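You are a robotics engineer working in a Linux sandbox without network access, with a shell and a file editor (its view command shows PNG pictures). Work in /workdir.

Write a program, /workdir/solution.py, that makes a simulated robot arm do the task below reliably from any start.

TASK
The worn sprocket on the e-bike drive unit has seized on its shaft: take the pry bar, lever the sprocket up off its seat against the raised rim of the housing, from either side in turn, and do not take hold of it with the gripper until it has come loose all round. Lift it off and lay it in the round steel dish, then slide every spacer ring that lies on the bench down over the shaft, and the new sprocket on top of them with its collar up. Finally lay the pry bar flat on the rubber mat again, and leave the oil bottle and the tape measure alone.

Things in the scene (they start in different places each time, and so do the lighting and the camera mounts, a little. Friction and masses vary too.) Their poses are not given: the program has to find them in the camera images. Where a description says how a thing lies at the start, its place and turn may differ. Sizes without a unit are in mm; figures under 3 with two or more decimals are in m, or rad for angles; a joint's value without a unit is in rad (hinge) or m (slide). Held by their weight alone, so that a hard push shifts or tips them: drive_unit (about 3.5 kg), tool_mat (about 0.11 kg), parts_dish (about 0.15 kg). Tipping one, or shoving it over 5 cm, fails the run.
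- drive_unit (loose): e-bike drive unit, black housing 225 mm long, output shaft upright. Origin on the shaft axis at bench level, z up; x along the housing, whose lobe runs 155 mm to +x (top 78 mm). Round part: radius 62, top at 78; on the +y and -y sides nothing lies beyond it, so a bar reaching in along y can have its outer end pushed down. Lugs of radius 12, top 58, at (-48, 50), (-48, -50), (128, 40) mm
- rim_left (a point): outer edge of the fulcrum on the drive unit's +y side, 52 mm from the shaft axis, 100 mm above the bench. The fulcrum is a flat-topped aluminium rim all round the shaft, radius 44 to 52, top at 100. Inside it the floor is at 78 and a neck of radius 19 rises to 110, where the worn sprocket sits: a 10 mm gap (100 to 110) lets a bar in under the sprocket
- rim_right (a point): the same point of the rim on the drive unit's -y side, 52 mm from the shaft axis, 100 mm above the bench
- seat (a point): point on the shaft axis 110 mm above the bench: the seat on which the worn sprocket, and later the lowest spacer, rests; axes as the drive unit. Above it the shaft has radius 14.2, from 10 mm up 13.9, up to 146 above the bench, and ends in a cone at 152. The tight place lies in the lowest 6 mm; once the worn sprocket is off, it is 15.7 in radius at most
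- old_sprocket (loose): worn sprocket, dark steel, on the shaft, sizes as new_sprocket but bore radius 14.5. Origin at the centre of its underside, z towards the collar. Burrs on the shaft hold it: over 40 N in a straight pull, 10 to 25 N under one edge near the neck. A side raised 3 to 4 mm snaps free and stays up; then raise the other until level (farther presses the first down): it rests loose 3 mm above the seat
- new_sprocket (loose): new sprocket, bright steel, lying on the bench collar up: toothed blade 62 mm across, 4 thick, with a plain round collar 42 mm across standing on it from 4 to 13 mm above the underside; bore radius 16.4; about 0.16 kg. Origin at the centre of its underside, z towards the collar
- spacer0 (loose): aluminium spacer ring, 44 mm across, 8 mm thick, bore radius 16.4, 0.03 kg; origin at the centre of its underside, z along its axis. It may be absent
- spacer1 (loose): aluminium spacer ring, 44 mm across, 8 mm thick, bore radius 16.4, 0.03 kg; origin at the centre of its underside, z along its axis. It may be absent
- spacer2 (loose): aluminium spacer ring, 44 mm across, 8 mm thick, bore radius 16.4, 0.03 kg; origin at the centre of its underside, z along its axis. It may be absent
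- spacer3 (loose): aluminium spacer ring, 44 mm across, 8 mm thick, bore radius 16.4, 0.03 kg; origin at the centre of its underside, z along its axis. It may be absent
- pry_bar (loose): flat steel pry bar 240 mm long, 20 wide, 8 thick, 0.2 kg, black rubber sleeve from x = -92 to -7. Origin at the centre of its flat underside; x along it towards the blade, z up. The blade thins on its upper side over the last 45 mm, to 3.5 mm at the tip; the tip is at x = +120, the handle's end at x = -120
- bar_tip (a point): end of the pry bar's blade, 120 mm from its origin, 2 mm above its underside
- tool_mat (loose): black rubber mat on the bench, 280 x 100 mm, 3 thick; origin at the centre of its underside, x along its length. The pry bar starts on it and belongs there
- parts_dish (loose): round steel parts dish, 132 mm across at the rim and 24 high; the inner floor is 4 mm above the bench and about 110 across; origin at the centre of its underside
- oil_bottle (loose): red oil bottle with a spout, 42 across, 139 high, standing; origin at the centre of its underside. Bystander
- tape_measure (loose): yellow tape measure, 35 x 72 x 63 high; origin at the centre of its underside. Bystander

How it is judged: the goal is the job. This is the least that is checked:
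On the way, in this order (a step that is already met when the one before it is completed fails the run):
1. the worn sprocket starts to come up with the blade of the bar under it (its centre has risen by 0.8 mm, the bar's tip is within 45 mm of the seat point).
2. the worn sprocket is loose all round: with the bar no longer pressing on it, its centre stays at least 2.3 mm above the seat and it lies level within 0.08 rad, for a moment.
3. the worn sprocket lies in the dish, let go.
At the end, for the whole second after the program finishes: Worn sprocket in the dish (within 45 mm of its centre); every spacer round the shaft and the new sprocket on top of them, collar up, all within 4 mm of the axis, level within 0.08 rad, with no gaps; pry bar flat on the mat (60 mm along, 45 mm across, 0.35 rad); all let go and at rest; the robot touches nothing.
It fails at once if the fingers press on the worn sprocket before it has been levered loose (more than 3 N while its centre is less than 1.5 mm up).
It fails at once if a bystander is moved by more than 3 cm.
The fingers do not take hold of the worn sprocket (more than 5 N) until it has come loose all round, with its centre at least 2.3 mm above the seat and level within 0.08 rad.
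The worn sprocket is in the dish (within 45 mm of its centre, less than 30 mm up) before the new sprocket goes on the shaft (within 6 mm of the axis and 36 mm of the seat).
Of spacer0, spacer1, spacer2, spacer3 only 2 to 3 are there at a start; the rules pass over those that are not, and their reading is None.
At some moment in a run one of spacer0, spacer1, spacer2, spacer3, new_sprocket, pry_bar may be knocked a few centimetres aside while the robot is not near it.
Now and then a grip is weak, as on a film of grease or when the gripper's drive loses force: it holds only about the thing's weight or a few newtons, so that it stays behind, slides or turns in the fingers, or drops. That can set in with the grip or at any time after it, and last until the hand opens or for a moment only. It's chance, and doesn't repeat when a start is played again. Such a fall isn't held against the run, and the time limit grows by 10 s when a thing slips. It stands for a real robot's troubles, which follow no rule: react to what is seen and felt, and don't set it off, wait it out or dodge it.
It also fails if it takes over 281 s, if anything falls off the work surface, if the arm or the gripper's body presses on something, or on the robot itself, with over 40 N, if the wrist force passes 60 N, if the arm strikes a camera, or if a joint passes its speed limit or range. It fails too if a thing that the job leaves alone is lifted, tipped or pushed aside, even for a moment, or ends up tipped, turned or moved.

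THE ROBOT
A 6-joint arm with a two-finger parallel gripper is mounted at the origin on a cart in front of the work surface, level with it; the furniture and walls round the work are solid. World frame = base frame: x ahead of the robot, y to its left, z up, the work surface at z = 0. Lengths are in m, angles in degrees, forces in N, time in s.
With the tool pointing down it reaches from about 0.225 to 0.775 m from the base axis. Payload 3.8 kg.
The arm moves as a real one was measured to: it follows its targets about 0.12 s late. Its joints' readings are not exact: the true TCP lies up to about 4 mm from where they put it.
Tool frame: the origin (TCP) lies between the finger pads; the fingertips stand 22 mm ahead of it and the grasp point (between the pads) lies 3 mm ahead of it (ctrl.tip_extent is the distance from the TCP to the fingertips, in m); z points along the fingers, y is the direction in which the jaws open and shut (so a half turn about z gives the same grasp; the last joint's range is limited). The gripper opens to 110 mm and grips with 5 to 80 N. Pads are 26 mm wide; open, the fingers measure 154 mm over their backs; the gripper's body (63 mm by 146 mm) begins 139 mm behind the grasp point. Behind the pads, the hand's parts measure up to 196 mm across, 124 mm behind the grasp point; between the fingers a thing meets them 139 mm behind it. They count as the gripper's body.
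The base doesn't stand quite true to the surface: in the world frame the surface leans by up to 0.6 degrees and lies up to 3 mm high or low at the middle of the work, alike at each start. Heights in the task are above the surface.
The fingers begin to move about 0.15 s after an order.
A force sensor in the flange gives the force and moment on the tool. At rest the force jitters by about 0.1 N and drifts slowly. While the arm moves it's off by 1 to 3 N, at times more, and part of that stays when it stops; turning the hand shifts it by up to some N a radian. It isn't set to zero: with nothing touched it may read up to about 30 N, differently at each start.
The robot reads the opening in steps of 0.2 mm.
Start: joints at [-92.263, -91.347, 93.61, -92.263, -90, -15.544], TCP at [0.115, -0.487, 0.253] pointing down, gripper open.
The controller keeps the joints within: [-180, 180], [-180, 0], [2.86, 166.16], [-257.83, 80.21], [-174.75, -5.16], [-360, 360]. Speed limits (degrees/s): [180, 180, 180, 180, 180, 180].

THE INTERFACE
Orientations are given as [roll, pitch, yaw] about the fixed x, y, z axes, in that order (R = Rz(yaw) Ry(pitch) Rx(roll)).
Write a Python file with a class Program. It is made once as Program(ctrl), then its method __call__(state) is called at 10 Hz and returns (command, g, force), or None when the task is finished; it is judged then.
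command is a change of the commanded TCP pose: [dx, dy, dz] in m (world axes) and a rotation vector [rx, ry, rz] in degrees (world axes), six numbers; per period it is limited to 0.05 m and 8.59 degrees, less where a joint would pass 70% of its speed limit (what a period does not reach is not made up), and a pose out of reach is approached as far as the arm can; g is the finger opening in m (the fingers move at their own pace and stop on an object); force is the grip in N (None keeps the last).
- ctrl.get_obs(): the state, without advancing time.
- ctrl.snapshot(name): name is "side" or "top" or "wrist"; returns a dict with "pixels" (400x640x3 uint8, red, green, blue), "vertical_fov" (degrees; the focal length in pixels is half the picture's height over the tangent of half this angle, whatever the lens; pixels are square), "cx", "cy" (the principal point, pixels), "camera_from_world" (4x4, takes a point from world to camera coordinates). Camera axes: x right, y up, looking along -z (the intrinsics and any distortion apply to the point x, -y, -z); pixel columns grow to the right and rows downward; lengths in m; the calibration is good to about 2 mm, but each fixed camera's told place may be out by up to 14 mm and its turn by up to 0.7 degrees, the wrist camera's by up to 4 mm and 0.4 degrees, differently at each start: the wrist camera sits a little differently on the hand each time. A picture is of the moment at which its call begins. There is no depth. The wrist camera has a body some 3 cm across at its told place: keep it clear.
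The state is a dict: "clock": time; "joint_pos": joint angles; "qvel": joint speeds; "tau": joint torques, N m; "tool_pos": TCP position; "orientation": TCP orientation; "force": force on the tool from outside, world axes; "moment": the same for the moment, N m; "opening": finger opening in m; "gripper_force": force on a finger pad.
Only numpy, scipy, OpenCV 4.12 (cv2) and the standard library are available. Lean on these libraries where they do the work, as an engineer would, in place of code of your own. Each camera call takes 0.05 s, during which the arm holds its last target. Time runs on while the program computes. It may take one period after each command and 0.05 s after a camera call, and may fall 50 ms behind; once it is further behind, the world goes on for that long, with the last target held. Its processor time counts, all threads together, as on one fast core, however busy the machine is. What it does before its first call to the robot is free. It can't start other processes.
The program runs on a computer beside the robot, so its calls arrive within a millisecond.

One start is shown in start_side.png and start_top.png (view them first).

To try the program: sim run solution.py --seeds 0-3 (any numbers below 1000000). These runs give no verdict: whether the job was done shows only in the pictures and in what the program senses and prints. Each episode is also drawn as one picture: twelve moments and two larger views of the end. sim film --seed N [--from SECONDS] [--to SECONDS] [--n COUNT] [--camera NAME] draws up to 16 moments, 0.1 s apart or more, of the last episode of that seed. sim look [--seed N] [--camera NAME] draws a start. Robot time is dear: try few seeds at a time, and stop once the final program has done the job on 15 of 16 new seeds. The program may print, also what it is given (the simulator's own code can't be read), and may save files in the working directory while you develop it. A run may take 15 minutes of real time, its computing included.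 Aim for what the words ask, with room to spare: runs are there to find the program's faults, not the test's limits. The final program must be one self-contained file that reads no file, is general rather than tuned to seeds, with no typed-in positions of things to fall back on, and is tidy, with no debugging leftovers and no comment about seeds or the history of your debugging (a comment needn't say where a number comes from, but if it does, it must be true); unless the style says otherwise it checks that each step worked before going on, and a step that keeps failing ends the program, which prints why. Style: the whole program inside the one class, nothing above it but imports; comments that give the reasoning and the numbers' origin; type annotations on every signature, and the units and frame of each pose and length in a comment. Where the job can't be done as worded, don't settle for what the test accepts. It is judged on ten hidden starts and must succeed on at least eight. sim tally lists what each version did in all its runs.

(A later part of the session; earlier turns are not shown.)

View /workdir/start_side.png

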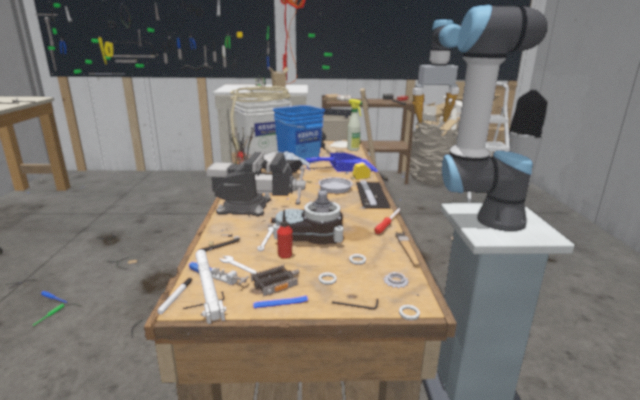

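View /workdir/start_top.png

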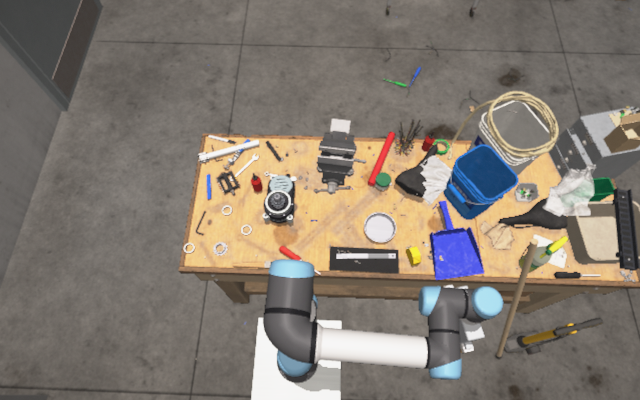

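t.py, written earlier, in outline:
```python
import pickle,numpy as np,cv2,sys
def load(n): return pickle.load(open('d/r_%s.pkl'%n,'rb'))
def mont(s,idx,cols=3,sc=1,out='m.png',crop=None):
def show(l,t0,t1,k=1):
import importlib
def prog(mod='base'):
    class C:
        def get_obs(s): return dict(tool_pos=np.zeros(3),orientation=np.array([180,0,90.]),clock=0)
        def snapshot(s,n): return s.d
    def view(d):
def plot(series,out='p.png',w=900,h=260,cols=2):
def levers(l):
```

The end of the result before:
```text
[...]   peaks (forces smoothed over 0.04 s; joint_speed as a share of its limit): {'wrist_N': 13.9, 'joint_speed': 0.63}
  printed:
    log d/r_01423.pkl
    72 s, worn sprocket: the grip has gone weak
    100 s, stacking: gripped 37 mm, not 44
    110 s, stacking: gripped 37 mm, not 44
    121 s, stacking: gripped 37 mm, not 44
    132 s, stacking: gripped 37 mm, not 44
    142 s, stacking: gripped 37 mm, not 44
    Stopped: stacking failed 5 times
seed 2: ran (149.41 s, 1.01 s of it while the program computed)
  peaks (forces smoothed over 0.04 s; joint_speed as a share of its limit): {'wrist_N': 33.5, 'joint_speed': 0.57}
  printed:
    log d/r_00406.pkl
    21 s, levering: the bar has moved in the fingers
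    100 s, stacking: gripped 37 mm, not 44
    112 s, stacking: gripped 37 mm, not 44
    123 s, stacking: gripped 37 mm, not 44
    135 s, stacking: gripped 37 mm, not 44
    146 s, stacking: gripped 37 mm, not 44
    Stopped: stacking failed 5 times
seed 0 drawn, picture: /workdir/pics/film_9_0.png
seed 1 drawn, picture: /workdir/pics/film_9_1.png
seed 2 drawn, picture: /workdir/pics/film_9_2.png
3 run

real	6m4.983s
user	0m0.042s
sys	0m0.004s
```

```bash
cd /workdir; cat d/r_05397.txt; echo; cat d/r_01423.txt; echo; cat d/r_00406.txt
```

View /workdir/pics/film_9_0.png

```text
0.0 find_mat (0.9306 [ 461.5 -323.5    0. ] 85)
13.4 survey  None [579.1 144.2  98.8] -0.001223 -16 [600.1  23.2  -1.2] [ 601.1 -386.8   10.8] [ 3.4 -1.3 -0.3 -1.7  4.2  0.6]
14.8 find_mat (0.9202 [ 456.5 -317.8   -1.2] 83)
16.9 locate_bar  ([ 471.4 -313.1   11. ] 79.7 -0.6314)
21.4 probe  [ 467.5 -334.8   26.4]
22.1 close (0.02 60) None 0.01672
22.7 clear_yaw 248
27.6 touch_rim  0.123
30.6 probe  [518.9  -4.4 124.8]
38.0 lever (248 24.5) None
38.0 clear_yaw 74
44.0 touch_rim  0.1232
46.9 probe  [623.2 298.8 125. ]
53.4 lever (74 21) None
60.4 probe  [ 453.7 -339.6   26.9]
61.9 lay_bar  None
65.6 gauge_sprocket  (0.00267 0.006681)
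70.4 probe  [578.9 144.2 120.6]
72.0 close (0.042 40) None 0.03838
75.4 pull_worn  None [578.8 144.2  98.8] -0.001395 -16 [600.1  23.2  -1.2] [ 601.1 -386.8   10.8] [ 3.4 -1.3 -0.3 -1.7  4.2  0.6]
80.8 probe  [ 601.3 -386.9   32.9]
83.2 worn_in_dish  True
87.7 find_rings ((spacer [387.8 239.6   3.8]) (spacer [483.8 347.6   3.8]) (spacer [603.8 315.6   3.8]) (sprocket [659.8 241.6   3.8]))
87.7 grasp_yaw 180
89.4 find_rings ((spacer [484.8 347.6   3.8]))
89.4 grasp_yaw 180
93.6 probe  [485.2 347.6  19.8]
94.3 close (0.044 40) None 0.04047
94.8 pick_round (spacer [483.8 347.6   3.8]) 0.0226
102.0 slide_down (0.1312) 0.1312 [578.8 144.2 131.5]
103.1 thread (spacer 0.0226) None
103.1 grasp_yaw 180
104.7 find_rings ((spacer [387.8 239.6   3.8]))
104.7 grasp_yaw 180
109.0 probe  [388.  239.6  19.7]
109.7 close (0.044 40) None 0.04028
110.2 pick_round (spacer [387.8 239.6   3.8]) 0.0226
116.8 slide_down (0.1392) 0.1391 [578.8 144.2 139.4]
117.9 thread (spacer 0.0226) None
117.9 grasp_yaw 180
119.2 find_rings ((spacer [603.8 314.6   3.8]) (sprocket [659.8 241.6   3.8]))
119.2 grasp_yaw 180
123.3 probe  [603.9 314.2  20.5]
124.0 close (0.044 40) None 0.04047
124.5 pick_round (spacer [603.8 315.6   3.8]) 0.0226
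130.4 slide_down (0.1472) 0.1474 [578.8 144.2 147.7]
131.5 thread (spacer 0.0226) None
134.2 find_rings ((sprocket [659.8 241.6   3.8]))
134.2 grasp_yaw 225
135.6 find_rings ((sprocket [659.8 241.6   3.8]))
135.6 grasp_yaw 232.5
139.8 probe  [659.9 241.4  24.8]
140.5 close (0.042 40) None 0.03838
141.0 pick_round (sprocket [659.8 241.6   3.8]) 0.0266
146.5 slide_down (0.1592) 0.1592 [578.8 144.2 159.5]
147.5 thread (sprocket 0.0266) None
153.3 locate_bar  ([ 456.2 -317.8   11.9] 83.14 -0.6266)

0.0 find_mat (0.9605 [ 436. -216.    0.] 90)
13.5 survey  None [525.  152.1  98.1] -0.001859 16 [717.  220.1  -1.9] [ 593.  -369.9   10.1] [-1.  -0.9 -0.2 -1.2  0.8  0.2]
14.9 find_mat (0.9301 [ 449.1 -237.9   -1.9] 91)
17.1 locate_bar  ([ 441.6 -240.3   11. ] 90.23 -1.003)
21.6 probe  [ 441.8 -262.5   25.6]
22.3 close (0.02 60) None 0.01672
22.9 clear_yaw 286
27.6 touch_rim  0.1227
30.6 probe  [569.1  -2.1 124.6]
38.0 lever (286 24.5) None
38.0 clear_yaw 106
44.1 touch_rim  0.1224
47.0 probe  [480.5 306.8 124.3]
53.5 lever (106 21) None
60.0 probe  [ 449.4 -259.9   26.1]
61.5 lay_bar  None
64.8 gauge_sprocket  (0.002999 0.01505)
70.1 probe  [524.5 152.2 120.5]
71.7 close (0.042 40) None 0.03762
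76.0 probe  [524.6 152.3 120.1]
77.6 close (0.042 40) None 0.03515
81.0 pull_worn  None [524.5 152.2  98.1] -0.001899 16 [717.  220.1  -1.9] [ 593.  -369.9   10.1] [-1.  -0.9 -0.2 -1.2  0.8  0.2]
86.4 probe  [ 593.1 -370.1   32.4]
88.8 worn_in_dish  True
93.3 find_rings ((spacer [557.4 351.6   3.1]) (spacer [493.4 315.6   3.1]) (spacer [415.4 379.6   3.1]) (sprocket [437.4 265.6   3.1]))
93.3 grasp_yaw 180
94.7 find_rings ((spacer [493.4 313.6   3.1]) (spacer [416.4 380.6   3.1]))
94.7 grasp_yaw 180
98.9 probe  [416.1 380.3  19.2]
103.8 find_rings ((spacer [557.4 351.6   3.1]) (spacer [493.4 315.6   3.1]) (spacer [415.4 379.6   3.1]) (sprocket [437.4 265.6   3.1]))
103.8 grasp_yaw 180
105.3 find_rings ((spacer [493.4 313.6   3.1]) (spacer [416.4 380.6   3.1]))
105.3 grasp_yaw 180
109.6 probe  [416.1 380.3  19.2]
114.4 find_rings ((spacer [557.4 351.6   3.1]) (spacer [493.4 315.6   3.1]) (spacer [415.4 379.6   3.1]) (sprocket [437.4 265.6   3.1]))
114.4 grasp_yaw 180
116.0 find_rings ((spacer [493.4 313.6   3.1]) (spacer [416.4 380.6   3.1]))
116.0 grasp_yaw 180
120.2 probe  [416.1 380.3  19.1]
125.1 find_rings ((spacer [557.4 351.6   3.1]) (spacer [493.4 315.6   3.1]) (spacer [415.4 379.6   3.1]) (sprocket [437.4 265.6   3.1]))
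125.1 grasp_yaw 180
126.6 find_rings ((spacer [493.4 313.6   3.1]) (spacer [416.4 380.6   3.1]))
126.6 grasp_yaw 180
130.9 probe  [415.9 380.3  19.1]
135.7 find_rings ((spacer [557.4 351.6   3.1]) (spacer [493.4 315.6   3.1]) (spacer [415.4 379.6   3.1]) (sprocket [437.4 265.6   3.1]))
135.7 grasp_yaw 180
137.3 find_rings ((spacer [493.4 313.6   3.1]) (spacer [415.4 380.6   3.1]))
137.3 grasp_yaw 180
141.5 probe  [415.9 380.3  19.2]

0.0 find_mat (0.9688 [ 425.9 -248.1    0. ] 85)
11.9 survey  None [482.8   6.7  97.3] -0.002695 -14 [704.8 164.7  -2.7] [ 594.8 -268.3    9.3] [ 2.  -2.3 -0.4  0.1 -3.6 -0.6]
13.2 find_mat (0.9636 [ 412.7 -249.6   -2.7] 85)
15.4 locate_bar  ([ 408.1 -248.7   10.3] 86.57 -3.002)
20.1 probe  [ 406.9 -269.9   25.8]
20.8 close (0.02 60) None 0.01672
26.2 locate_bar  ([ 410.6 -250.    10.2] 87.36 -0.3504)
30.8 probe  [ 409.7 -272.1   25.6]
31.5 close (0.02 60) None 0.01672
32.2 clear_yaw 256
36.2 touch_rim  0.1232
39.1 probe  [ 443.8 -149.4  125.1]
46.5 lever (256 24.5) None
46.5 clear_yaw 76
52.4 touch_rim  0.1234
55.3 probe  [521.6 162.8 125.3]
61.8 lever (76 21) None
68.7 probe  [ 410.7 -271.5   25.9]
70.2 lay_bar  None
73.2 gauge_sprocket  (0.002767 0.006404)
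77.8 probe  [482.5   7.  121. ]
79.4 close (0.042 40) None 0.03686
82.8 pull_worn  None [482.4   7.   97.3] -0.001027 -14 [704.8 164.7  -2.7] [ 594.8 -268.3    9.3] [ 2.  -2.3 -0.4  0.1 -3.6 -0.6]
87.3 probe  [ 594.9 -268.4   31.8]
89.7 worn_in_dish  True
93.2 find_rings ((spacer [383.4 385.5   2.3]) (spacer [461.4 325.5   2.3]) (sprocket [477.4 181.5   2.3]))
93.2 grasp_yaw 180
95.0 find_rings ((spacer [461.4 324.5   2.3]) (spacer [382.4 384.5   2.3]))
95.0 grasp_yaw 180
99.3 probe  [383.  384.5  19.1]
104.5 find_rings ((spacer [383.4 385.5   2.3]) (spacer [461.4 325.5   2.3]) (sprocket [477.4 181.5   2.3]))
104.5 grasp_yaw 180
106.5 find_rings ((spacer [461.4 324.5   2.3]) (spacer [382.4 384.5   2.3]))
106.5 grasp_yaw 180
110.9 probe  [383.  384.8  19.1]
116.0 find_rings ((spacer [383.4 385.5   2.3]) (spacer [461.4 325.5   2.3]) (sprocket [477.4 181.5   2.3]))
116.0 grasp_yaw 180
118.1 find_rings ((spacer [461.4 324.5   2.3]) (spacer [382.4 384.5   2.3]))
118.1 grasp_yaw 180
122.4 probe  [383.  385.   19.1]
127.6 find_rings ((spacer [383.4 385.5   2.3]) (spacer [461.4 325.5   2.3]) (sprocket [477.4 181.5   2.3]))
127.6 grasp_yaw 180
129.6 find_rings ((spacer [461.4 324.5   2.3]) (spacer [382.4 385.5   2.3]))
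129.6 grasp_yaw 180
134.0 probe  [382.9 385.1  19.1]
139.1 find_rings ((spacer [383.4 385.5   2.3]) (spacer [461.4 325.5   2.3]) (sprocket [477.4 181.5   2.3]))
139.1 grasp_yaw 180
141.2 find_rings ((spacer [461.4 324.5   2.3]) (spacer [382.4 385.5   2.3]))
141.2 grasp_yaw 180
145.5 probe  [383.  385.4  19.1]
```

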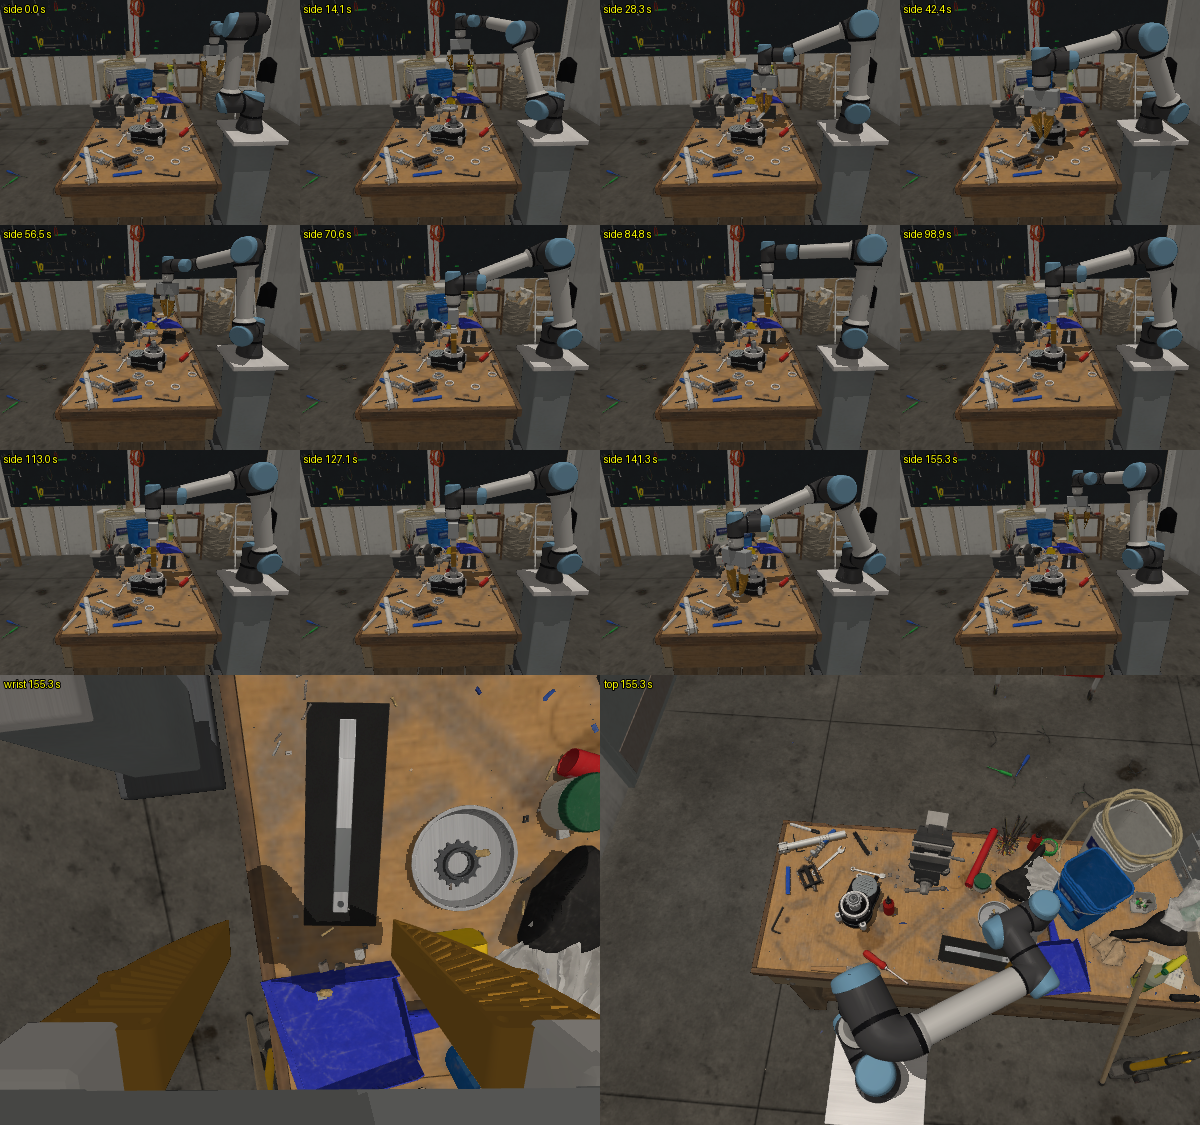

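```bash
cd /workdir; python3 -c "
from t import *
l,s=load('01423'); show(l,98.3,100.6); print(); show(l,70.5,72.5); print(); show(l,76.5,81.2,2); l,s=load('05397'); print(); show(l,93.2,94.6);l,s=load('00406');print(); show(l,18.5,22)
F=np.array([x['force'] for x in l]); i=np.argmax(np.linalg.norm(np.diff(F,axis=0),axis=1)); print(l[i]['clock'])
mont(s,range(7,13),3)"
```

View /workdir/m.png

```text
98.3 _next/pick_round/probe [416.  380.2  23.4] e [-0.  0.  1.] p0.0 [0. 0. 0.] [0. 0. 0.] o58.0 g0
98.4 _next/pick_round/probe [416.  380.2  22.5] e [-0.  0.  1.] p0.0 [-0.  -0.1  0.4] [-0.    0.01  0.  ] o58.0 g0
98.5 _next/pick_round/probe [416.  380.2  21.6] e [-0.  0.  1.] p0.0 [ 0.1 -0.  -0.2] [-0.01 -0.01  0.01] o58.0 g0
98.6 _next/pick_round/probe [416.  380.2  20.7] e [-0.  0.  1.] p0.0 [0.2 0.  0.2] [ 0. -0.  0.] o58.0 g0
98.7 _next/pick_round/probe [416.  380.2  19.8] e [0. 0. 1.] p0.0 [-0.5  0.1  2. ] [-0.06  0.09  0.01] o58.0 g1
98.8 _next/pick_round/probe [416.1 380.3  19.2] e [0.1 0.1 1.3] p0.0 [-1.1 -0.5  5.3] [-0.23  0.35  0.  ] o58.0 g3
98.9 _next/pick_round/probe [416.2 380.3  18.8] e [ 0.2  0.1 -0.3] p0.0 [-1.7 -1.1  7.2] [-0.31  0.48  0.01] o58.0 g4
99.0 k_next/pick_round/move [416.2 380.3  19.3] e [ 0.2  0.1 -0.2] p0.0 [-0.9 -0.6  4.1] [-0.25  0.38  0.  ] o58.0 g2
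99.1 k_next/pick_round/move [416.1 380.3  19.7] e [ 0.1  0.1 -0.2] p0.0 [-0.5 -0.2  2.5] [-0.16  0.23 -0.  ] o58.0 g1
99.2 /pick_round/close/wait [416.1 380.3  20. ] e [0.1 0.1 0. ] p0.0 [-0.2 -0.1  1.3] [-0.09  0.12  0.  ] o58.0 g1
99.3 /pick_round/close/wait [416.  380.2  20. ] e [ 0.  -0.   0.1] p0.0 [ 0.2 -0.4  1. ] [-0.21  0.    0.01] o48.8 g1
99.4 /pick_round/close/wait [416.1 380.2  20. ] e [ 0.1 -0.   0.1] p0.0 [ 0.3 -0.2  0.9] [-0.15 -0.01  0.  ] o36.9 g40
99.5 /pick_round/close/wait [416.1 380.2  20.1] e [0.1 0.  0.1] p0.0 [ 0.3 -0.2  1. ] [-0.14 -0.02  0.01] o36.9 g40
99.6 /pick_round/close/wait [416.1 380.2  20. ] e [ 0.1 -0.   0.1] p0.0 [ 0.3 -0.4  0.8] [-0.15 -0.02  0.  ] o36.9 g40
99.7 release/wait [416.1 380.2  20. ] e [0.1 0.  0.1] p0.0 [ 0.3 -0.3  0.9] [-0.15 -0.02  0.  ] o36.9 g40
99.8 release/wait [416.  380.3  20. ] e [0.  0.1 0.1] p0.0 [0.1 0.9 0.9] [ 0.17 -0.    0.  ] o45.0 g1
99.9 release/wait [416.1 380.3  20.1] e [0.1 0.1 0.1] p0.0 [0.1 0.9 0.6] [ 0.19 -0.01  0.01] o51.9 g0
100.0 release/wait [416.1 380.3  20.1] e [0.1 0.1 0.1] p0.0 [0.4 1.  0.5] [0.22 0.01 0.  ] o52.8 g0
100.1 release/wait [416.1 380.3  20.1] e [0.1 0.1 0.1] p0.0 [0.1 1.  0.9] [ 0.22 -0.01  0.01] o52.8 g0
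100.2 release/rise/move [415.9 380.2  20.7] e [-0.1  0.  -3.4] p0.0 [ 0.2 -0.1 -0.6] [-0.01  0.    0.01] o52.8 g0
100.3 release/rise/move [415.8 380.1  25. ] e [ -0.2  -0.1 -11.2] p0.0 [-0.4  0.7 -1.8] [-0.01  0.02 -0.  ] o52.8 g0
100.4 release/rise/move [415.8 380.1  36.2] e [ -0.2  -0.1 -18.8] p0.0 [-0.8  0.1 -1.5] [-0.01  0.01 -0.01] o52.8 g0
100.5 release/rise/move [416.  380.2  53.9] e [ -0.   -0.  -24.9] p0.0 [-0.4 -1.2 -0.9] [-0.01  0.01  0.  ] o52.8 g0

70.6 rn/pull_worn/move/wait [524.6 152.3 137.6] e [ 0.1  0.  -0.8] p0.0 [0. 0. 0.] [0. 0. 0.] o92.0 g0
70.7 rn/pull_worn/move/wait [524.5 152.2 138.3] e [ 0.  -0.  -0.1] p0.0 [-0.6  0.6 -0.7] [ 0.   -0.01  0.  ] o92.0 g0
70.8 rn/pull_worn/move/wait [524.4 152.2 138.5] e [ 0. -0. -0.] p0.0 [-0.3  0.4 -1. ] [-0.   -0.01 -0.  ] o92.0 g0
70.9 rn/pull_worn/feel/wait [524.4 152.2 138.5] e [-0.  0. -0.] p0.0 [-0.2  0.5 -1.1] [-0.   -0.01 -0.  ] o92.0 g0
71.0 rn/pull_worn/feel/wait [524.4 152.2 138.5] e [ 0. -0.  0.] p0.0 [-0.4  0.4 -1.1] [-0.   -0.01 -0.01] o92.0 g0
71.1 rn/pull_worn/feel/wait [524.4 152.2 138.5] e [-0. -0. -0.] p0.0 [-0.3  0.3 -1.2] [-0.   -0.01 -0.01] o92.0 g0
71.2 n/pull_worn/close/wait [524.4 152.3 138.5] e [-0.  0. -0.] p0.0 [-0.2  0.3 -1.1] [-0.01 -0.   -0.01] o92.0 g0
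71.3 n/pull_worn/close/wait [524.4 152.2 138.5] e [-0. -0.  0.] p0.0 [-0.3  0.5 -1.3] [ 0.   -0.01 -0.  ] o82.8 g0
71.4 n/pull_worn/close/wait [524.4 152.2 138.5] e [-0.  0. -0.] p0.0 [-0.4  0.4 -1. ] [-0.01 -0.01 -0.  ] o46.6 g0
71.5 n/pull_worn/close/wait [524.4 152.3 138.5] e [-0.  0.  0.] p0.0 [-0.2  0.3 -0.7] [ 0.04 -0.01 -0.01] o38.4 g40
71.6 n/pull_worn/close/wait [524.4 152.3 138.4] e [-0.  0. -0.] p0.0 [-0.3  0.6 -1.2] [ 0.04 -0.01 -0.01] o38.4 g40
71.7 n/pull_worn/close/wait [524.4 152.3 138.5] e [-0.  0.  0.] p0.0 [-0.1  0.5 -1. ] [ 0.01 -0.   -0.01] o37.6 g15
71.8 remove_worn/pull_worn [524.4 152.3 138.5] e [0. 0. 0.] p0.0 [-0.3  0.4 -0.8] [ 0.01 -0.01 -0.01] o38.8 g11
71.9 release/wait [524.4 152.3 138.5] e [0. 0. 0.] p0.0 [-0.3  0.4 -0.9] [ 0.   -0.01 -0.02] o38.8 g11
72.0 release/wait [524.5 152.2 138.5] e [0. 0. 0.] p0.0 [-0.1  0.3 -1.1] [-0.01 -0.   -0.01] o46.9 g0
72.1 release/wait [524.4 152.3 138.5] e [-0.  0. -0.] p0.0 [-0.1  0.3 -0.9] [-0.01 -0.01 -0.01] o53.8 g0
72.2 release/wait [524.4 152.2 138.5] e [-0.  0.  0.] p0.0 [-0.1  0.6 -0.7] [-0.   -0.01 -0.01] o54.7 g0
72.3 release/wait [524.4 152.2 138.5] e [-0.  0.  0.] p0.0 [-0.1  0.4 -0.9] [-0.01 -0.01 -0.  ] o54.7 g0
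72.4 release/rise/move [524.3 152.2 139. ] e [-0.1 -0.  -2.9] p0.0 [-0.2  0.2 -1.6] [-0.    0.   -0.01] o54.7 g0
72.5 release/rise/move [524.2 152.3 142.6] e [-0.2  0.  -8.8] p0.0 [-1.5  0.6 -1. ] [ 0.    0.02 -0.01] o54.7 g0

76.5 rn/pull_worn/move/wait [524.6 152.3 137.3] e [ 0.1  0.  -0.8] p0.0 [0. 0. 0.] [0. 0. 0.] o92.0 g0
76.7 rn/pull_worn/move/wait [524.5 152.3 138.1] e [ 0.  0. -0.] p0.0 [ 0.3 -0.6 -0.6] [-0.01  0.01 -0.  ] o92.0 g0
76.9 rn/pull_worn/feel/wait [524.4 152.2 138.1] e [-0. -0. -0.] p0.0 [ 0.5 -0.5 -0.4] [-0.01  0.01  0.01] o92.0 g0
77.1 n/pull_worn/close/wait [524.5 152.3 138.1] e [-0.  0. -0.] p0.0 [ 0.1 -0.5 -0.6] [-0.01  0.   -0.  ] o92.0 g0
77.3 n/pull_worn/close/wait [524.4 152.3 138.1] e [-0.  0. -0.] p0.0 [ 0.2 -0.9 -0. ] [-0.06 -0.    0.01] o46.6 g0
77.5 n/pull_worn/close/wait [524.5 152.3 138.1] e [0. 0. 0.] p0.0 [ 0.3 -0.2 -0.6] [ 0.01  0.   -0.01] o35.1 g40
77.7 remove_worn/pull_worn [524.5 152.3 138.1] e [0. 0. 0.] p0.0 [ 0.1 -0.3 -0.4] [0.02 0.   0.  ] o35.1 g40
77.9 remove_worn/pull_worn [524.5 152.3 138.1] e [-0.  0.  0.] p0.0 [ 0.5 -0.4 -0.3] [ 0.01  0.   -0.  ] o35.1 g40
78.1 remove_worn/pull_worn [524.5 152.2 138.2] e [-0.   0.  -0.7] p0.0 [ 0.3 -0.4 -2.2] [ 0.05 -0.06  0.  ] o35.1 g40
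78.3 remove_worn/pull_worn [524.4 152.3 139.5] e [-0.1  0.1 -1. ] p0.0 [ 0.2 -0.2 -2.4] [ 0.07 -0.05  0.01] o35.1 g40
78.5 remove_worn/pull_worn [524.4 152.2 141.1] e [-0.1  0.  -1. ] p0.0 [-0.5 -0.4 -1.9] [-0.01  0.02  0.  ] o35.1 g40
78.7 remove_worn/pull_worn [524.4 152.2 142.7] e [-0.1 -0.  -1. ] p0.0 [ 0.1 -0.4 -2. ] [-0.01  0.02  0.01] o35.1 g40
78.9 remove_worn/pull_worn [524.4 152.3 144.3] e [-0.1  0.  -1. ] p0.0 [-0.4 -0.5 -2. ] [-0.01  0.02  0.02] o35.1 g40
79.1 remove_worn/pull_worn [524.3 152.2 146. ] e [-0.1  0.  -2.1] p0.0 [ 0.2 -0.5 -2.5] [-0.02  0.01 -0.01] o35.1 g40
79.3 remove_worn/pull_worn [524.4 152.2 149.8] e [-0.1 -0.  -2.3] p0.0 [ 0.1 -0.8 -2. ] [-0.   -0.   -0.01] o35.1 g40
79.5 remove_worn/pull_worn [524.4 152.3 153.7] e [-0.1  0.  -2.4] p0.0 [-0.7 -0.6 -1.8] [-0.01  0.01  0.01] o35.1 g40
79.7 remove_worn/pull_worn [524.4 152.3 157.7] e [-0.1  0.  -2.4] p0.0 [ 0.7 -0.7 -1.9] [-0.    0.    0.01] o35.1 g40
79.9 remove_worn/pull_worn [524.4 152.3 161.7] e [-0.1  0.  -2.4] p0.0 [-0.5 -0.1 -2. ] [0.   0.02 0.01] o35.1 g40
80.1 remove_worn/pull_worn [524.4 152.2 165.7] e [-0.1 -0.  -2.4] p0.0 [-0.2 -0.7 -1.9] [-0.01 -0.    0.  ] o35.1 g40
80.3 remove_worn/pull_worn [524.4 152.3 169.7] e [-0.1  0.  -2.4] p0.0 [ 0.  -0.1 -2.2] [-0.01  0.    0.  ] o35.1 g40
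80.5 remove_worn/pull_worn [524.4 152.2 173.7] e [-0.1 -0.  -2.4] p0.0 [ 0.2 -0.1 -2.5] [-0.01  0.02  0.  ] o35.1 g40
80.7 remove_worn/pull_worn [524.4 152.3 177.7] e [-0.1  0.  -2.4] p0.0 [-0.4 -0.9 -2.1] [-0.01  0.01 -0.01] o35.1 g40
80.9 remove_worn/pull_worn [524.4 152.3 181.7] e [-0.1  0.  -2.4] p0.0 [-0.1 -0.3 -2.5] [-0.01  0.01 -0.  ] o35.1 g40
81.1 emove_worn/travel/move [524.5 151.8 185.4] e [-0.3  2.  -0.7] p0.0 [ 0.4 -0.4 -1.9] [0.05 0.   0.  ] o35.1 g40

93.2 _next/pick_round/probe [485.  347.5  22.1] e [-0. -0.  1.] p0.0 [0. 0. 0.] [0. 0. 0.] o58.0 g0
93.3 _next/pick_round/probe [485.  347.6  21.2] e [ 0. -0.  1.] p0.0 [-0.4 -0.4  0.1] [-0.01  0.02  0.01] o58.0 g0
93.4 _next/pick_round/probe [485.1 347.5  20.3] e [ 0. -0.  1.] p0.0 [-1.1  0.1  1.6] [-0.08  0.12 -0.01] o58.0 g1
93.5 _next/pick_round/probe [485.2 347.6  19.8] e [0.2 0.  1.4] p0.0 [-3.4 -1.   9.6] [-0.49  0.98 -0.01] o58.0 g5
93.6 _next/pick_round/probe [485.3 347.6  19.6] e [ 0.3  0.1 -0.1] p0.0 [-4.8 -2.  11.7] [-0.71  1.39 -0.01] o58.0 g6
93.7 k_next/pick_round/move [485.2 347.6  20.1] e [ 0.1  0.1 -0.1] p0.0 [-2.5 -0.9  5.3] [-0.38  0.66 -0.01] o58.0 g3
93.8 k_next/pick_round/move [485.1 347.6  20.4] e [ 0.1 -0.  -0.2] p0.0 [-1.1 -0.5  2.1] [-0.15  0.26 -0.01] o58.0 g1
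93.9 /pick_round/close/wait [485.1 347.6  20.6] e [0.1 0.  0. ] p0.0 [-0.8 -0.3  0.9] [-0.04  0.09 -0.  ] o58.0 g0
94.0 /pick_round/close/wait [485.1 347.6  20.6] e [ 0.  -0.   0.1] p0.0 [-0.2 -0.3  0.5] [-0.07  0.02  0.  ] o48.8 g0
94.1 /pick_round/close/wait [485.1 347.6  20.6] e [ 0.  -0.   0.1] p0.0 [-0.5 -0.3  0.6] [-0.05  0.    0.01] o40.5 g40
94.2 /pick_round/close/wait [485.  347.6  20.6] e [ 0. -0.  0.] p0.0 [-0.4  0.1  0.8] [-0.04  0.01 -0.01] o40.5 g40
94.3 /pick_round/close/wait [485.1 347.6  20.6] e [ 0.  -0.   0.1] p0.0 [-0.3 -0.   0.7] [-0.05  0.02  0.  ] o40.5 g40
94.4 k_next/pick_round/move [485.  347.5  20.8] e [-0.1 -0.1 -1.5] p0.0 [-0.3 -0.2 -0.3] [-0.01  0.03  0.02] o40.5 g40
94.5 k_next/pick_round/move [484.9 347.5  22.6] e [-0.1 -0.1 -4. ] p0.0 [-0.9  0.1 -0.6] [-0.    0.04 -0.  ] o40.5 g40

18.6 ck_bar/probe/feel/wait [ 406.8 -269.3   36.4] e [-0. -0.  0.] p-3.0 [0. 0. 0.] [0. 0. 0.] o40.1 g0
18.6 ck_bar/probe/feel/wait [ 406.8 -269.3   36.4] e [-0. -0. -0.] p-3.0 [ 0.2 -0.1  0.2] [-0.01  0.01  0.01] o40.1 g0
18.8 r_sides/pick_bar/probe [ 406.9 -269.3   36.3] e [0.  0.  0.8] p-3.0 [ 0.2 -0.3  0. ] [ 0.01 -0.01  0.01] o40.1 g0
18.9 r_sides/pick_bar/probe [ 406.9 -269.3   35.6] e [0. 0. 1.] p-3.0 [ 0.5 -0.1 -0.1] [-0.01  0.01  0.  ] o40.1 g0
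18.9 r_sides/pick_bar/probe [ 406.8 -269.4   34.7] e [0. 0. 1.] p-3.0 [ 0.2  0.2 -0.4] [-0.   -0.01  0.01] o40.1 g0
19.1 r_sides/pick_bar/probe [ 406.8 -269.4   33.8] e [-0.   0.1  1. ] p-3.0 [-0.2 -0.4 -0.5] [ 0.   -0.01 -0.  ] o40.1 g0
19.1 r_sides/pick_bar/probe [ 406.8 -269.4   32.9] e [-0.   0.1  1. ] p-3.0 [-0.  -0.4 -0.3] [-0.   -0.02  0.01] o40.1 g0
19.2 r_sides/pick_bar/probe [ 406.8 -269.5   32. ] e [0.  0.1 1. ] p-3.0 [-0.1 -0.5 -0.3] [-0.01 -0.01  0.  ] o40.1 g0
19.4 r_sides/pick_bar/probe [ 406.8 -269.6   31.1] e [-0.  0.  1.] p-3.0 [ 0.1 -0.8 -0.4] [ 0.   -0.01  0.  ] o40.1 g0
19.4 r_sides/pick_bar/probe [ 406.8 -269.6   30.3] e [0.  0.  1.1] p-3.0 [ 0.5 -0.4 -0.6] [-0.   -0.02  0.02] o40.1 g0
19.6 r_sides/pick_bar/probe [ 406.8 -269.7   29.3] e [0. 0. 1.] p-3.0 [-0.  -0.6 -0.7] [-0.01 -0.01  0.02] o40.1 g0
19.6 r_sides/pick_bar/probe [ 406.8 -269.7   28.4] e [-0.  0.  1.] p-3.0 [-0.  -0.6 -0.6] [-0.   -0.02  0.01] o40.1 g0
19.8 r_sides/pick_bar/probe [ 406.8 -269.7   27.5] e [0. 0. 1.] p-3.0 [-0.  -0.8 -0.4] [-0.   -0.02  0.02] o40.1 g0
19.9 r_sides/pick_bar/probe [ 406.8 -269.8   26.6] e [-0.  0.  1.] p-3.0 [-0.2 -1.  -0.5] [-0.   -0.01  0.01] o40.1 g0
19.9 r_sides/pick_bar/probe [ 406.9 -269.9   25.8] e [ 0.  -0.   1.1] p-3.0 [-0.2  0.5  3.6] [0.3  0.23 0.01] o40.1 g2
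20.1 r_sides/pick_bar/probe [ 407.  -270.    25.5] e [ 0.1 -0.1 -0.3] p-3.0 [-1.6  1.6  7.6] [ 0.7   0.61 -0.03] o40.1 g4
20.1 er_sides/pick_bar/move [ 406.9 -269.9   25.9] e [ 0.  -0.  -0.2] p-3.0 [-0.8  0.5  2.5] [0.38 0.29 0.  ] o40.1 g2
20.2 er_sides/pick_bar/move [ 406.9 -269.9   26.2] e [ 0.  -0.  -0.2] p-3.0 [-0.3  0.1  0.9] [ 0.22  0.14 -0.  ] o40.1 g1
20.4 es/pick_bar/close/wait [ 406.9 -269.9   26.3] e [ 0.  -0.1  0. ] p-3.0 [-0.3 -0.4 -0. ] [0.13 0.04 0.01] o40.1 g0
20.4 es/pick_bar/close/wait [ 406.9 -269.9   26.4] e [ 0.  -0.   0.1] p-3.0 [-0.1 -0.7 -0.2] [ 0.   -0.02  0.01] o31.0 g0
20.6 es/pick_bar/close/wait [ 406.9 -269.9   26.4] e [ 0.1 -0.1  0.1] p-3.0 [ 0.1 -0.8 -0.5] [-0.01 -0.06  0.04] o16.7 g60
20.6 es/pick_bar/close/wait [ 406.9 -269.9   26.4] e [ 0.  -0.   0.1] p-3.0 [ 0.1 -0.8 -0.5] [-0.   -0.06  0.03] o16.7 g60
20.8 es/pick_bar/close/wait [ 406.9 -269.9   26.4] e [ 0.  -0.   0.1] p-3.0 [ 0.1 -0.6 -0.5] [-0.01 -0.07  0.04] o16.7 g60
20.9 er_sides/pick_bar/move [ 406.7 -269.8   26.6] e [-0.1  0.1 -1.9] p-3.0 [-0.2 -1.3 -2.9] [-0.05 -0.05  0.01] o16.7 g60
21.0 er_sides/pick_bar/move [ 406.6 -269.7   28.7] e [-0.2  0.2 -5.1] p-3.0 [ 0.2 -0.3 -3.2] [-0.   -0.01  0.01] o16.7 g60
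21.1 er_sides/pick_bar/move [ 406.7 -269.7   33.2] e [-0.2  0.1 -5.9] p-3.0 [ 0.5 -0.1 -3.2] [-0.02 -0.02 -0.  ] o16.7 g60
21.2 er_sides/pick_bar/move [ 406.8 -269.8   37.9] e [-0.1  0.  -3.5] p-3.0 [-0.8 -0.8 -2.6] [-0.01 -0.03  0.01] o16.7 g60
21.3 des/pick_bar/move/wait [ 406.8 -269.8   40.4] e [-0.   0.  -0.9] p-3.0 [-0.1 -0.2 -3.1] [-0.02 -0.01  0.01] o16.7 g60
21.4 des/pick_bar/move/wait [ 406.8 -269.8   41.1] e [-0.1  0.1 -0.2] p-3.0 [ 0.2 -0.7 -3.3] [-0.01 -0.01  0.01] o16.7 g60
21.6 loosen/release/wait [ 406.7 -269.8   41.2] e [-0.1  0.1 -0.2] p-3.0 [ 0.3 -0.7 -3.2] [-0.01 -0.01  0.01] o16.7 g60
21.6 loosen/release/wait [ 406.8 -269.8   41.2] e [-0.1  0.1 -0.1] p-3.0 [-0.1 -0.8 -0.9] [-0.01 -0.02  0.01] o24.9 g0
21.8 loosen/release/wait [ 406.8 -269.9   41.3] e [-0. -0.  0.] p-3.0 [-0.  -0.6 -0.9] [ 0.   -0.03  0.02] o31.7 g0
21.9 loosen/release/wait [ 406.8 -269.9   41.3] e [-0. -0.  0.] p-3.0 [ 0.2 -0.8 -0.8] [-0.01 -0.02  0.01] o32.7 g0
21.9 loosen/release/wait [ 406.8 -269.9   41.4] e [-0. -0.  0.] p-3.0 [ 0.3 -0.5 -1. ] [ 0.   -0.02  0.02] o32.7 g0
68.5417
```

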